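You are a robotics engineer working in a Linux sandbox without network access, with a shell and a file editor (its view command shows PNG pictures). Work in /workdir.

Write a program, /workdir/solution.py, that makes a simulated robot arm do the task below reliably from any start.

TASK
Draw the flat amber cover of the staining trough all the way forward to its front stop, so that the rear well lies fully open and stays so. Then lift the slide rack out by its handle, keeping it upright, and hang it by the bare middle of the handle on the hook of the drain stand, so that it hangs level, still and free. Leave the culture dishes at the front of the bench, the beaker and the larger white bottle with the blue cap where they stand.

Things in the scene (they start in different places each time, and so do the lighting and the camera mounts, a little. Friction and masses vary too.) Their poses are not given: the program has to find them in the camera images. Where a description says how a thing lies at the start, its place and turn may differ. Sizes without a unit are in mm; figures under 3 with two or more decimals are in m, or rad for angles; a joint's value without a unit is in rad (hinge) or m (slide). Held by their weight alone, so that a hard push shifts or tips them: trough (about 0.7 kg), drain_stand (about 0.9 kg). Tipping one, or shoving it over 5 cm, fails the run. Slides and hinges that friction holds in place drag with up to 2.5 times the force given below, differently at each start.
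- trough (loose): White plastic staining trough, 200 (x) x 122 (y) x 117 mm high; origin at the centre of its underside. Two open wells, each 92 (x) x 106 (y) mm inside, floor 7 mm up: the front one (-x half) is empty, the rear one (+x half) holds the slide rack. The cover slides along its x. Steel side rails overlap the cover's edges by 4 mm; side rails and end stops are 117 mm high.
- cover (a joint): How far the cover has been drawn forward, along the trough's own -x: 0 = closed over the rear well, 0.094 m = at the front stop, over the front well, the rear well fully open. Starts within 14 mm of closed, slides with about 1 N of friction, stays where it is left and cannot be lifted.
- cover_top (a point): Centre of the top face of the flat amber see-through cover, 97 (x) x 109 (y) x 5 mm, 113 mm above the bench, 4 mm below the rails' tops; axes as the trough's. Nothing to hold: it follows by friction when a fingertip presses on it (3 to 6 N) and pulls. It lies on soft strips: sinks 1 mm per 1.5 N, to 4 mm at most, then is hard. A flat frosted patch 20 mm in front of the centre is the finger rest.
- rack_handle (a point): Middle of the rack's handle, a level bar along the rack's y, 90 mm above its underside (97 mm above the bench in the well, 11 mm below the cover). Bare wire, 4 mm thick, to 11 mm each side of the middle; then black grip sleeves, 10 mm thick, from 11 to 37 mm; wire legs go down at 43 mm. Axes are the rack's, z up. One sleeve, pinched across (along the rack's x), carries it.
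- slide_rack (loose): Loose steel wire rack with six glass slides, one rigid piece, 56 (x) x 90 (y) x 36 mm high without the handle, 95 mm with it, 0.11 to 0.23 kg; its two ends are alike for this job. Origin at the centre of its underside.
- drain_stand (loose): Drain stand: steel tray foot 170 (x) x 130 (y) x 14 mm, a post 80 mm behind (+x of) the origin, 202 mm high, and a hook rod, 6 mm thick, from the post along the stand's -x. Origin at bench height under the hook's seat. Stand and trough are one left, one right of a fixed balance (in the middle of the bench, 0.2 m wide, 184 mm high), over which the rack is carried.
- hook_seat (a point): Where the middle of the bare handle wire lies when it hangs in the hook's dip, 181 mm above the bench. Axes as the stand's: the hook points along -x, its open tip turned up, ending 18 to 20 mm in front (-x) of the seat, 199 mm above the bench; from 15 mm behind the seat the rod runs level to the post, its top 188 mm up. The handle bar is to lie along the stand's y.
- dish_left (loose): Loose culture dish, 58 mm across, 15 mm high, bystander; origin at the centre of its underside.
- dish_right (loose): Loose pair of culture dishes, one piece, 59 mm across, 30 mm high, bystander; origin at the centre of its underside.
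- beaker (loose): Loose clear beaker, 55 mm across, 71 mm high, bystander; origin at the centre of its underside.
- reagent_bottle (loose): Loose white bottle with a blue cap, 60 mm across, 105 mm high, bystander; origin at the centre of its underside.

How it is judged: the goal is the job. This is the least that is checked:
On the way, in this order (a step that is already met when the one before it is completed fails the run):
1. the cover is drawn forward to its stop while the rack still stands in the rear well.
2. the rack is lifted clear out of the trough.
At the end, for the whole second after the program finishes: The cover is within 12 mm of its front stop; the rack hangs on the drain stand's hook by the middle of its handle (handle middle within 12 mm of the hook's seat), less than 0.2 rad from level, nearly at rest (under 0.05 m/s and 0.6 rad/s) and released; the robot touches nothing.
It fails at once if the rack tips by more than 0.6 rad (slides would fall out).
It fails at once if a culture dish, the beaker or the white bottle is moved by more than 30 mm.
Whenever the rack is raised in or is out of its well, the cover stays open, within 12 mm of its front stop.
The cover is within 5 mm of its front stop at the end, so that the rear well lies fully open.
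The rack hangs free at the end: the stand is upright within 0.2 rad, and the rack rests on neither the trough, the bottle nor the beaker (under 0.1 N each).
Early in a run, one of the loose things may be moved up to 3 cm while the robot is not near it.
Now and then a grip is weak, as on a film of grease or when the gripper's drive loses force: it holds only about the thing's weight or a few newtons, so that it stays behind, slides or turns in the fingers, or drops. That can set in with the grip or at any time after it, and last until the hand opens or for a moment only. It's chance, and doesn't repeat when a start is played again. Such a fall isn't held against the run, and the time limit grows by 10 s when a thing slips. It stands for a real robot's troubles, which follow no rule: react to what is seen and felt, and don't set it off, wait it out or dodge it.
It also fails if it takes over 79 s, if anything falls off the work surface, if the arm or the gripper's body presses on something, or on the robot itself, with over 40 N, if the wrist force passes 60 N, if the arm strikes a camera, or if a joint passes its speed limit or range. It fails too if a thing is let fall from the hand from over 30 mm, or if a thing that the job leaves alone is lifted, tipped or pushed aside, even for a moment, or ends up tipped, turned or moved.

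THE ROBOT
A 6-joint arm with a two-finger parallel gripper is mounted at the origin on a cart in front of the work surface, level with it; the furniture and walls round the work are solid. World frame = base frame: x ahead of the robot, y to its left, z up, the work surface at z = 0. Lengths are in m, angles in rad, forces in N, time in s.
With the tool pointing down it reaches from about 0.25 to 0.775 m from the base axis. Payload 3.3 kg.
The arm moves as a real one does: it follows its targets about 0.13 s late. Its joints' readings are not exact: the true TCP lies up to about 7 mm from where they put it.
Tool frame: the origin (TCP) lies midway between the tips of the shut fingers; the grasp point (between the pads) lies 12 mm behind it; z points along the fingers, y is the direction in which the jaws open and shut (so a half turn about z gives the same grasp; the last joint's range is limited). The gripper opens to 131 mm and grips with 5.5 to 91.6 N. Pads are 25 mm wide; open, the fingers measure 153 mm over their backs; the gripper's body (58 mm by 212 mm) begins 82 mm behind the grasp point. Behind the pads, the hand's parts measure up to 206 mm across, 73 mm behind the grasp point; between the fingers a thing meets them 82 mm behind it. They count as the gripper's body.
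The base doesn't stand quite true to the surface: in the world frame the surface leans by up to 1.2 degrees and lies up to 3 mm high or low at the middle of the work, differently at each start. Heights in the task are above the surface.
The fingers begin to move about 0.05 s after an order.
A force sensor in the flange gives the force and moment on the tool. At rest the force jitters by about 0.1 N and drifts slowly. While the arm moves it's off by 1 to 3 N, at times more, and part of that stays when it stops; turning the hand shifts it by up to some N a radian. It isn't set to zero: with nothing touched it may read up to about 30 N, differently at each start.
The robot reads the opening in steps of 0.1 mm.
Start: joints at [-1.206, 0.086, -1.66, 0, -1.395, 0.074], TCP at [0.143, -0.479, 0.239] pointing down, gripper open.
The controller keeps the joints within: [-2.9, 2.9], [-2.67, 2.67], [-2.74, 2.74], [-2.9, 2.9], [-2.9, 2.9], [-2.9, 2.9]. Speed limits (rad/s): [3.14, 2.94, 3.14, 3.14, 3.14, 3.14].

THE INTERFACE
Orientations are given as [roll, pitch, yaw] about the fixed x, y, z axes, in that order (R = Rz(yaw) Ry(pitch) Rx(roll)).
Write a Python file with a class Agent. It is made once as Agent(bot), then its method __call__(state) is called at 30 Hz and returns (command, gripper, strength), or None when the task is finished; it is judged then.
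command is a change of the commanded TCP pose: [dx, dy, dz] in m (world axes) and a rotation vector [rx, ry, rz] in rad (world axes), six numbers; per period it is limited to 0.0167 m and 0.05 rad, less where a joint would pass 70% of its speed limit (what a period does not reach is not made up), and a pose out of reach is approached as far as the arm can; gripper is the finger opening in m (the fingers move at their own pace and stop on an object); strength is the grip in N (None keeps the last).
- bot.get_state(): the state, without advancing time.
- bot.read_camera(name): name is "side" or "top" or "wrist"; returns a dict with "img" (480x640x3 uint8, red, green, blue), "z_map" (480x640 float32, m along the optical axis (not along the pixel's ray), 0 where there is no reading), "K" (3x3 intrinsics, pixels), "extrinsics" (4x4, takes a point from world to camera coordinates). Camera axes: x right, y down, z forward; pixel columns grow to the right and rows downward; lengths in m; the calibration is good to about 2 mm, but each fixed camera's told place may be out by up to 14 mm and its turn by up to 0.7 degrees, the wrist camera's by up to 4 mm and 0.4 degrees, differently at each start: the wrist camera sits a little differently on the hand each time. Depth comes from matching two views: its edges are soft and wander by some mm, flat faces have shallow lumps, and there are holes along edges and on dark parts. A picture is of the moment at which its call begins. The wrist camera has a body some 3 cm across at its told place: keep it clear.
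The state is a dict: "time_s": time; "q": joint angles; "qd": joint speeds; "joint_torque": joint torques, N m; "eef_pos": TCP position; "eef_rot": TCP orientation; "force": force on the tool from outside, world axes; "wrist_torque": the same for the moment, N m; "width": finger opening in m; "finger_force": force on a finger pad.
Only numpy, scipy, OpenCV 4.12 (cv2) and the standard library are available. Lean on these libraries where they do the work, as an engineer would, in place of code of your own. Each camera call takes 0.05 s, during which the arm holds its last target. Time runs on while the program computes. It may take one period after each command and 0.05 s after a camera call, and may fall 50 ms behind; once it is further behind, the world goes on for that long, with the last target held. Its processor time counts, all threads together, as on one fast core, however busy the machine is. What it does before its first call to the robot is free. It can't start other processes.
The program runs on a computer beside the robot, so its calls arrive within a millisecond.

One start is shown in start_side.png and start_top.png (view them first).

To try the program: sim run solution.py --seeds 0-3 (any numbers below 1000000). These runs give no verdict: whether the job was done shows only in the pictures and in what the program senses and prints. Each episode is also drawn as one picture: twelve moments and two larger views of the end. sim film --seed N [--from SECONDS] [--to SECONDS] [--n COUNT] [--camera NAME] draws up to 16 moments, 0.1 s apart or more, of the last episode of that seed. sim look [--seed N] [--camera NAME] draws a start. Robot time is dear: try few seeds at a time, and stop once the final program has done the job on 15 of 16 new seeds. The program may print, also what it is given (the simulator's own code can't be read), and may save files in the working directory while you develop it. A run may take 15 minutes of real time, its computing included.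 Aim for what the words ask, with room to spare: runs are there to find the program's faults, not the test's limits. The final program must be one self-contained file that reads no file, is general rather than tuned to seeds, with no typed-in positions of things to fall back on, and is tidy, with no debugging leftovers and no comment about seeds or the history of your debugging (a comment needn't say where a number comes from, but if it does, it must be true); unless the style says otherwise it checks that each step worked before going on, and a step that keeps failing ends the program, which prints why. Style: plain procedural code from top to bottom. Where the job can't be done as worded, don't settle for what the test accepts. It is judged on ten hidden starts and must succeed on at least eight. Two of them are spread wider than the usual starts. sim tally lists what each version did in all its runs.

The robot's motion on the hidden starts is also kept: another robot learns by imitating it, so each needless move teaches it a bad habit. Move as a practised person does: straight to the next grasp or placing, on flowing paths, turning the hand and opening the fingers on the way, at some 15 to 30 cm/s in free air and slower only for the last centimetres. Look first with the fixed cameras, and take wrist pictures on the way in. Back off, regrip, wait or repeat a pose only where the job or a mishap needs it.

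View /workdir/start_side.png

View /workdir/start_top.png

```bash
cd /workdir; ls -la; sim --help; sim run --help; sim look --help; sim film --help; nproc; python3 -c "import numpy,scipy,cv2;print(numpy.__version__,scipy.__version__,cv2.__version__)"
```

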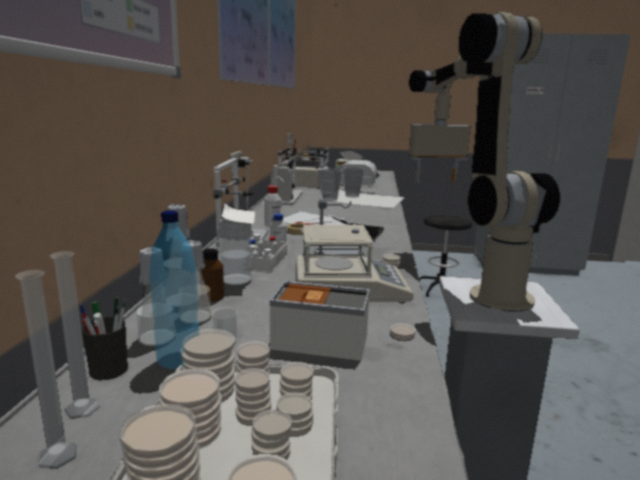

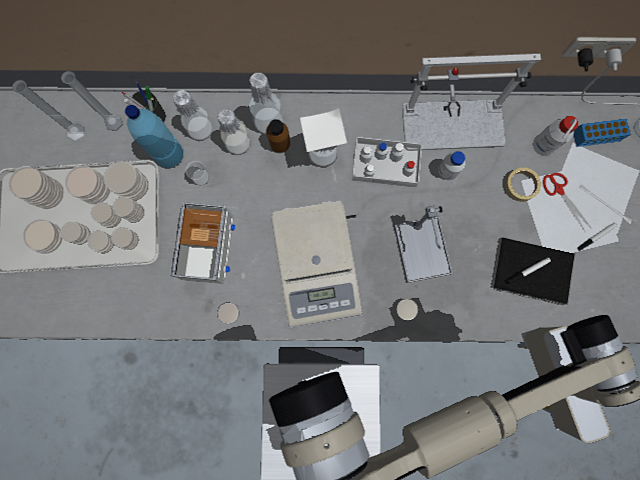

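```text
total 816
drwxr-xr-x  3 agent agent   4096 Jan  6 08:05 .
drwxr-xr-x 23 root  root    4096 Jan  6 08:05 ..
drwxr-xr-x  2 agent agent   4096 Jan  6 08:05 pics
-rw-r--r--  1 agent agent 399118 Jan  1  1970 start_side.png
-rw-r--r--  1 agent agent 421479 Jan  1  1970 start_top.png
usage: sim [-h] {run,look,film,tally} ...

positional arguments:
  {run,look,film,tally}

options:
  -h, --help            show this help message and exit
usage: sim run [-h] [--seeds SEEDS] [--film] program

positional arguments:
  program

options:
  -h, --help     show this help message and exit
  --seeds SEEDS
  --film
usage: sim look [-h] [--seed SEED] [--camera CAMERA]

options:
  -h, --help       show this help message and exit
  --seed SEED
  --camera CAMERA
usage: sim film [-h] [--seed SEED] [--from START] [--to STOP] [--n N]
                [--camera CAMERA]

options:
  -h, --help       show this help message and exit
  --seed SEED
  --from START
  --to STOP
  --n N
  --camera CAMERA
4
2.3.5 1.16.1 4.12.0
```

```bash
cd /workdir; mkdir -p data; cat > dump.py <<'E'
import numpy as np, pickle, os, time
class Agent:
    def __init__(s,bot):
        s.bot=bot
    def __call__(s,state):
        d={n:s.bot.read_camera(n) for n in ("top","side","wrist")}
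        d['state']=state
        i=len(os.listdir('/workdir/data'))
        pickle.dump(d,open(f'/workdir/data/d{i}_{os.getpid()}.pkl','wb'))
        np.set_printoptions(precision=4,suppress=True)
        print(i,os.getpid(),state)
        for n in ("top","side","wrist"): print(n,d[n]['K'],np.linalg.inv(d[n]['extrinsics']))
        return None
E
sim run dump.py --seeds 0-1; ls data pics; sim tally
```

```text
seed 0: ran (1.45 s)
  peaks (forces smoothed over 0.04 s; joint_speed as a share of its limit): {'wrist_N': 0.05, 'joint_speed': 0.0}
  printed:
    0 865 {'time_s': 0.0, 'q': array([-1.206 ,  0.0865, -1.6608,  0.0001, -1.3952,  0.074 ]), 'qd': array([ 0.0008, -0.0005, -0.0016, -0.0006, -0.0014, -0.    ]), 'joint_torque': array([ -0.0904, -21.8412,  19.2405,  -1.0173,   0.0754,   0.0145]), 'eef_pos': array([ 0.1433, -0.4788,  0.2381]), 'eef_rot': array([-3.1415,  0.0009, -1.28  ]), 'force': array([  3.2454,   6.0359, -10.0973]), 'wrist_torque': array([ 0.2085, -0.0127,  0.0601]), 'finger_force': 0.0, 'width': 0.131108}
    top [[504.4224   0.     323.9227]
     [  0.     504.4224 232.3298]
     [  0.       0.       1.    ]] [[-0.0031 -0.9829  0.1843  0.2702]
     [-1.      0.0048  0.0086  0.0172]
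     [-0.0093 -0.1843 -0.9828  1.4239]
     [ 0.      0.      0.      1.    ]]
    side [[476.678    0.     319.9818]
     [  0.     476.678  239.6561]
     [  0.       0.       1.    ]] [[-0.9953 -0.0222  0.0948  0.3655]
     [-0.097   0.3108 -0.9455  1.2632]
     [-0.0085 -0.9502 -0.3115  0.5349]
     [ 0.      0.      0.      1.    ]]
    wrist [[501.1471   0.     326.7311]
     [  0.     501.1471 234.4302]
     [  0.       0.       1.    ]] [[-0.9576 -0.2769 -0.0791  0.1469]
     [-0.2879  0.9213  0.2612 -0.5652]
     [ 0.0006  0.273  -0.962   0.4217]
     [ 0.      0.      0.      1.    ]]
seed 1: ran (1.45 s)
  peaks (forces smoothed over 0.04 s; joint_speed as a share of its limit): {'wrist_N': 0.02, 'joint_speed': 0.0}
  printed:
    1 866 {'time_s': 0.0, 'q': array([-1.206 ,  0.0865, -1.6608,  0.0001, -1.3952,  0.074 ]), 'qd': array([-0.0002,  0.0003, -0.0018,  0.0002,  0.0015,  0.0014]), 'joint_torque': array([  0.377 , -28.1631,  23.1728,  -0.9433,   0.0958,   0.0337]), 'eef_pos': array([ 0.1433, -0.4788,  0.2381]), 'eef_rot': array([-3.1416,  0.0009, -1.28  ]), 'force': array([ 0.8431, -5.898 , -2.6076]), 'wrist_torque': array([0.0214, 0.0006, 0.0161]), 'finger_force': 0.0, 'width': 0.131108}
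    top [[504.4224   0.     323.9227]
     [  0.     504.4224 232.3298]
     [  0.       0.       1.    ]] [[-0.0188 -0.9893  0.1448  0.2829]
     [-0.9998  0.0186 -0.0025  0.0269]
     [-0.0002 -0.1449 -0.9895  1.4138]
     [ 0.      0.      0.      1.    ]]
    side [[476.678    0.     319.9818]
     [  0.     476.678  239.6561]
     [  0.       0.       1.    ]] [[-0.9969 -0.0361  0.0699  0.3921]
     [-0.0777  0.3148 -0.946   1.2738]
     [ 0.0121 -0.9485 -0.3166  0.5427]
     [ 0.      0.      0.      1.    ]]
    wrist [[501.1471   0.     326.7311]
     [  0.     501.1471 234.4302]
     [  0.       0.       1.    ]] [[-0.9577 -0.2768 -0.0791  0.1469]
     [-0.2879  0.9213  0.2612 -0.5652]
     [ 0.0006  0.2729 -0.962   0.4217]
     [ 0.      0.      0.      1.    ]]
2 run
data:
d0_865.pkl
d1_866.pkl

pics:
version 1, dump.py: 2 runs, on seeds 0-1; peak wrist force 0 N, highest fall 0 mm, largest shift of a thing to be left alone 0 mm
The program as it stands hasn't run.
```

```bash
cd /workdir; sed -i '/print/d' dump.py; sim run dump.py --seeds 2-11 >/dev/null; ls data pics; cat > viz.py <<'E'
import numpy as np, cv2, pickle, glob
def load(i): return pickle.load(open(glob.glob(f'data/d{i}_*')[0],'rb'))
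def cloud(c):
    K=c['K'];z=c['z_map'];T=np.linalg.inv(c['extrinsics'])
    u,v=np.meshgrid(np.arange(640),np.arange(480))
    P=np.stack([(u-K[0,2])/K[0,0]*z,(v-K[1,2])/K[1,1]*z,z],-1)
    return P@T[:3,:3].T+T[:3,3]
if __name__=='__main__':
    ims=[];hs=[]
    for i in range(12):
        c=load(i)['top']; P=cloud(c)
        ims.append(c['img'][120:360,120:520,::-1])
        h=cv2.applyColorMap(np.clip((P[...,2]+0.02)/0.24*255,0,255).astype('u1'),cv2.COLORMAP_TURBO); h[c['z_map']==0]=0
        hs.append(h[120:360,120:520])
    for n,a in(('a',ims),('b',hs)):
        cv2.imwrite(n+'.png',cv2.resize(np.vstack([np.hstack(a[k*3:k*3+3]) for k in range(4)]),None,fx=1.5,fy=1.5))
E
python3 viz.py
```

View /workdir/a.png

View /workdir/b.png

```text
data:
d0_865.pkl
d10_975.pkl
d11_978.pkl
d1_866.pkl
d2_910.pkl
d3_908.pkl
d4_913.pkl
d5_911.pkl
d6_943.pkl
d7_946.pkl
d8_952.pkl
d9_949.pkl

pics:
```

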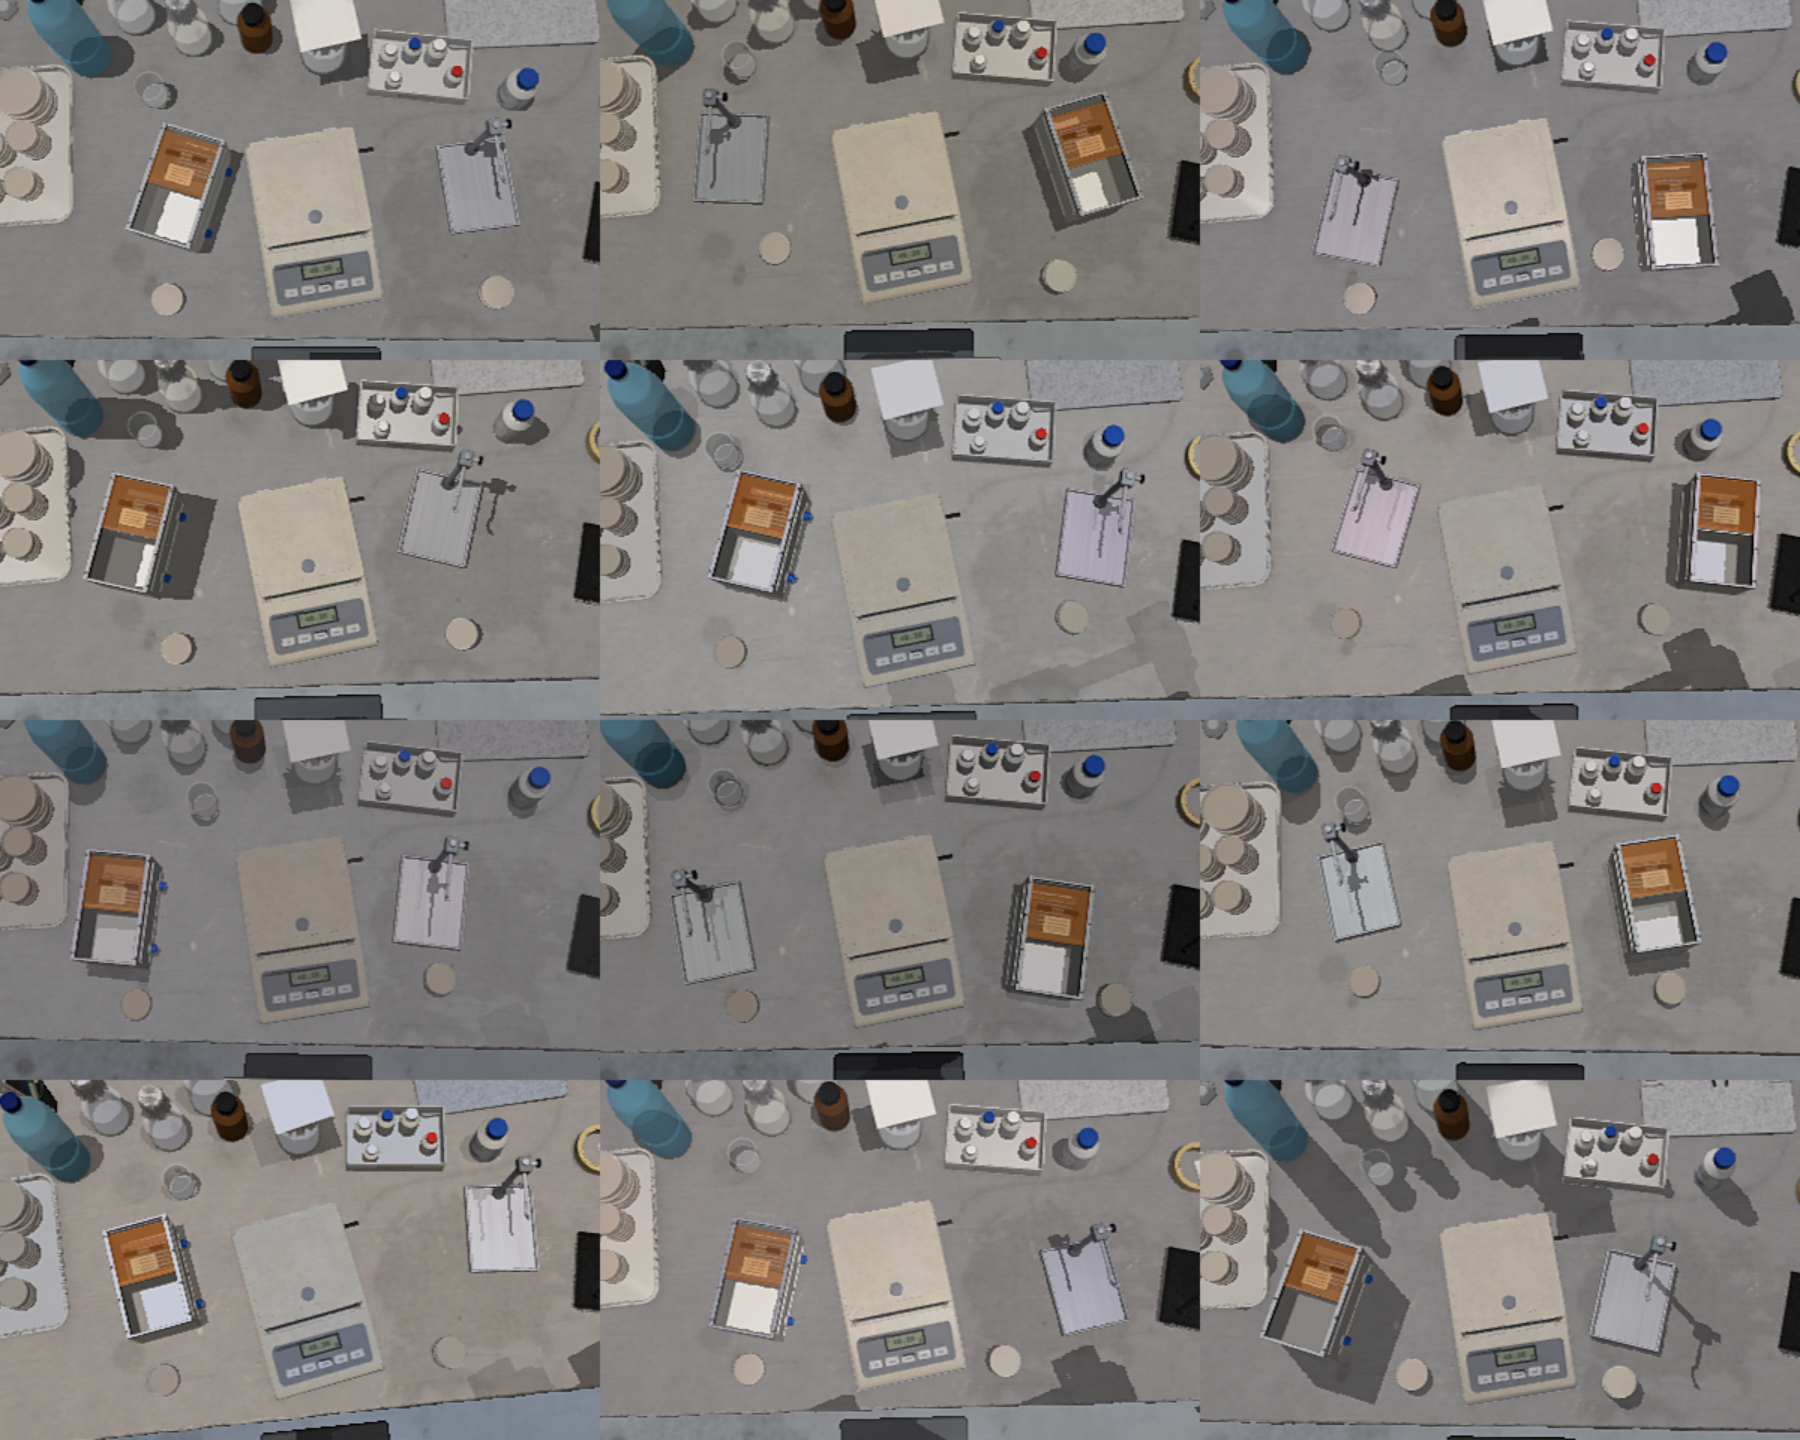

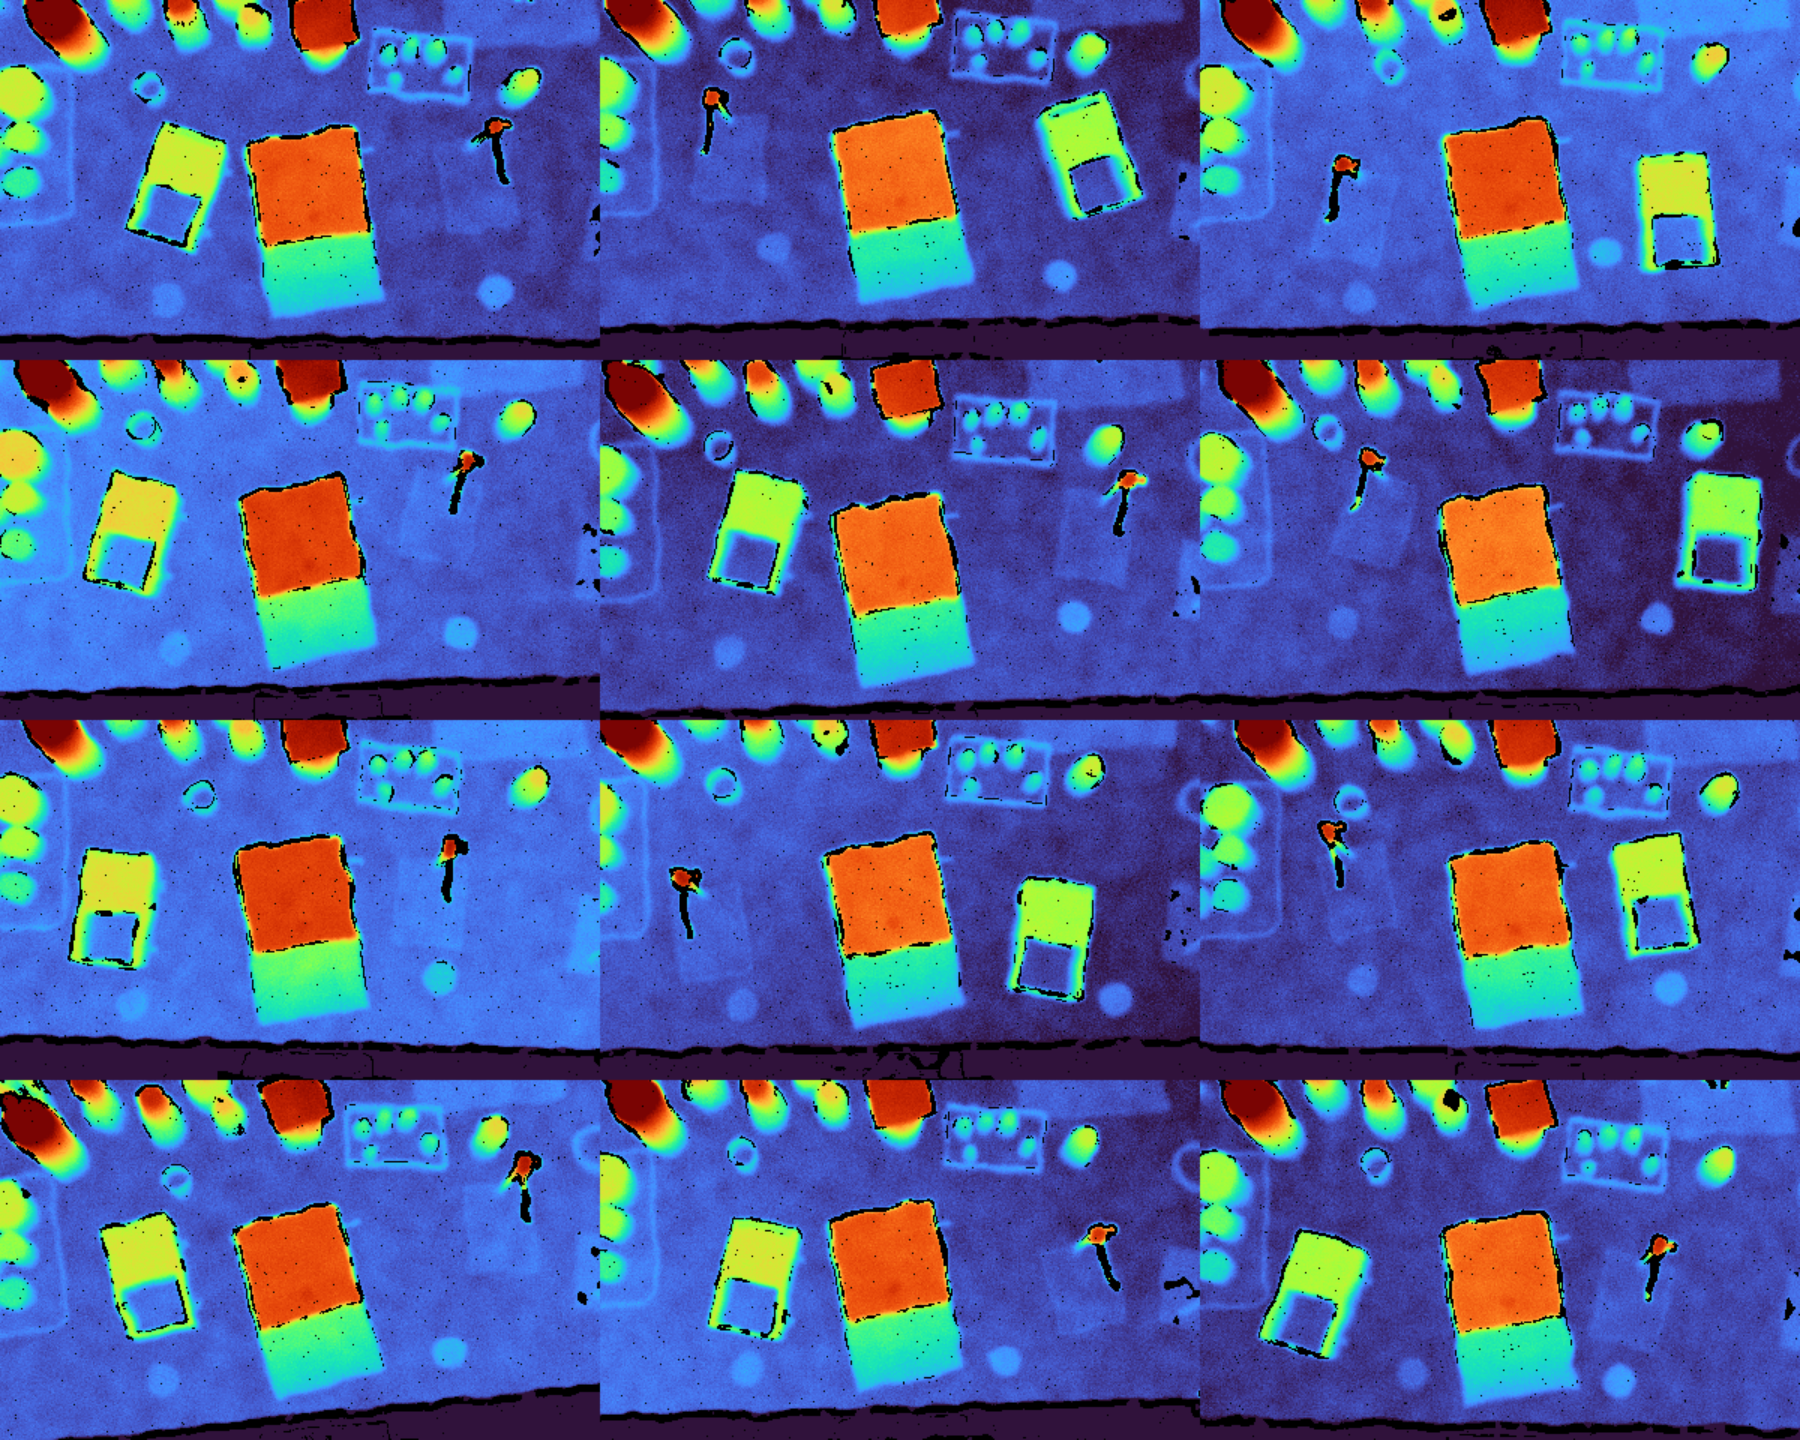

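```bash
cd /workdir; cat > coarse.py <<'E'
import numpy as np, cv2
from scipy import ndimage
def cloud(c):
    K=c['K'];z=c['z_map'];T=np.linalg.inv(c['extrinsics'])
    u,v=np.meshgrid(np.arange(640),np.arange(480))
    P=np.stack([(u-K[0,2])/K[0,0]*z,(v-K[1,2])/K[1,1]*z,z],-1)
    return P@T[:3,:3].T+T[:3,3]
def coarse(c):
    P=cloud(c); ok=c['z_map']>0
    m=ok&(P[...,0]>.3)&(P[...,0]<.75)&(abs(P[...,1])<.5)
    Q=P[m&(abs(P[...,2])<.04)][::5]; A=np.c_[Q[:,:2],np.ones(len(Q))]; pl=np.array([0,0,np.median(Q[:,2])])
    for t in(.015,.008,.005,.004):
        k=abs(A@pl-Q[:,2])<t; pl=np.linalg.lstsq(A[k],Q[k,2],rcond=None)[0]
    h=P[...,2]-P[...,0]*pl[0]-P[...,1]*pl[1]-pl[2]
    hsv=cv2.cvtColor(c['img'],cv2.COLOR_RGB2HSV)
    am=m&(hsv[...,0]>5)&(hsv[...,0]<22)&(hsv[...,1]>100)&(abs(h-.113)<.015)
    l,n=ndimage.label(am); k=np.argmax(np.bincount(l.ravel())[1:])+1
    cov=P[l==k].mean(0)
    t=m&(abs(h-.113)<.02); l2,n=ndimage.label(t); k2=np.bincount(l2[l==k]).argmax()
    r=cv2.minAreaRect(P[l2==k2][:,:2].astype('f4'))
    yaw=(np.radians(r[2])+np.pi/4)%(np.pi/2)-np.pi/4
    s=m&(h>.17)&(h<.22)&(P[...,1]*np.sign(cov[1])<-.14)&(P[...,0]<.69)
    l,n=ndimage.label(s); posts=[(int((l==i).sum()),P[l==i].mean(0).round(3)) for i in range(1,n+1) if (l==i).sum()>10]
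    return pl,cov,np.array(r[0]),r[1],yaw,posts
if __name__=='__main__':
    from viz import load
    np.set_printoptions(precision=3,suppress=True)
    for i in range(12): print(i,*coarse(load(i)['top']))
E
python3 coarse.py
```

```text
0 [-0.     0.011 -0.   ] [0.527 0.249 0.115] [0.49  0.259] (0.12635685503482819, 0.1979179084300995) -0.3177057969826378 [(55, array([ 0.573, -0.289,  0.186]))]
1 [-0.021  0.008  0.004] [ 0.532 -0.297  0.1  ] [ 0.499 -0.304] (0.1973583996295929, 0.1253627985715866) 0.28343693915528423 [(63, array([0.59 , 0.346, 0.182]))]
2 [ 0.014 -0.003 -0.   ] [ 0.453 -0.291  0.118] [ 0.415 -0.289] (0.19708877801895142, 0.11976312845945358) 0.04667595942430103 [(68, array([0.487, 0.283, 0.194]))]
3 [0.007 0.018 0.007] [0.55  0.325 0.127] [0.508 0.336] (0.12548530101776123, 0.20223459601402283) -0.24671164811746893 [(52, array([ 0.594, -0.262,  0.193]))]
4 [-0.016 -0.002  0.004] [0.563 0.265 0.104] [0.522 0.275] (0.12192902714014053, 0.19327260553836823) -0.28440642966061436 [(61, array([ 0.567, -0.361,  0.184]))]
5 [-0.001  0.018 -0.009] [ 0.54  -0.389  0.094] [ 0.496 -0.38 ] (0.12480079382658005, 0.2025758922100067) -0.16103975322043773 [(64, array([0.619, 0.245, 0.183]))]
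6 [-0.012 -0.003  0.018] [0.492 0.35  0.121] [0.449 0.351] (0.12508012354373932, 0.19479693472385406) -0.0750183184303328 [(60, array([ 0.552, -0.235,  0.197]))]
7 [ 0.018  0.018 -0.012] [ 0.444 -0.273  0.101] [ 0.409 -0.262] (0.1273956596851349, 0.19719025492668152) -0.17739329336823229 [(83, array([0.496, 0.36 , 0.194]))]
8 [-0.009 -0.007  0.003] [ 0.557 -0.226  0.111] [ 0.51  -0.232] (0.20235498249530792, 0.12309406697750092) 0.16426490787955073 [(69, array([0.598, 0.343, 0.184]))]
9 [-0.008 -0.003  0.01 ] [0.531 0.295 0.117] [0.491 0.29 ] (0.20629149675369263, 0.12457264959812164) 0.15746079761050724 [(85, array([ 0.597, -0.381,  0.196]))]
10 [-0.019  0.018  0.011] [0.492 0.265 0.118] [0.455 0.271] (0.12336157262325287, 0.1992987096309662) -0.1985478471711679 [(69, array([ 0.499, -0.327,  0.182]))]
11 [ 0.    -0.007 -0.004] [0.464 0.347 0.103] [0.421 0.358] (0.12403690069913864, 0.19987910985946655) -0.3122577683406629 [(70, array([ 0.496, -0.231,  0.186]))]
```

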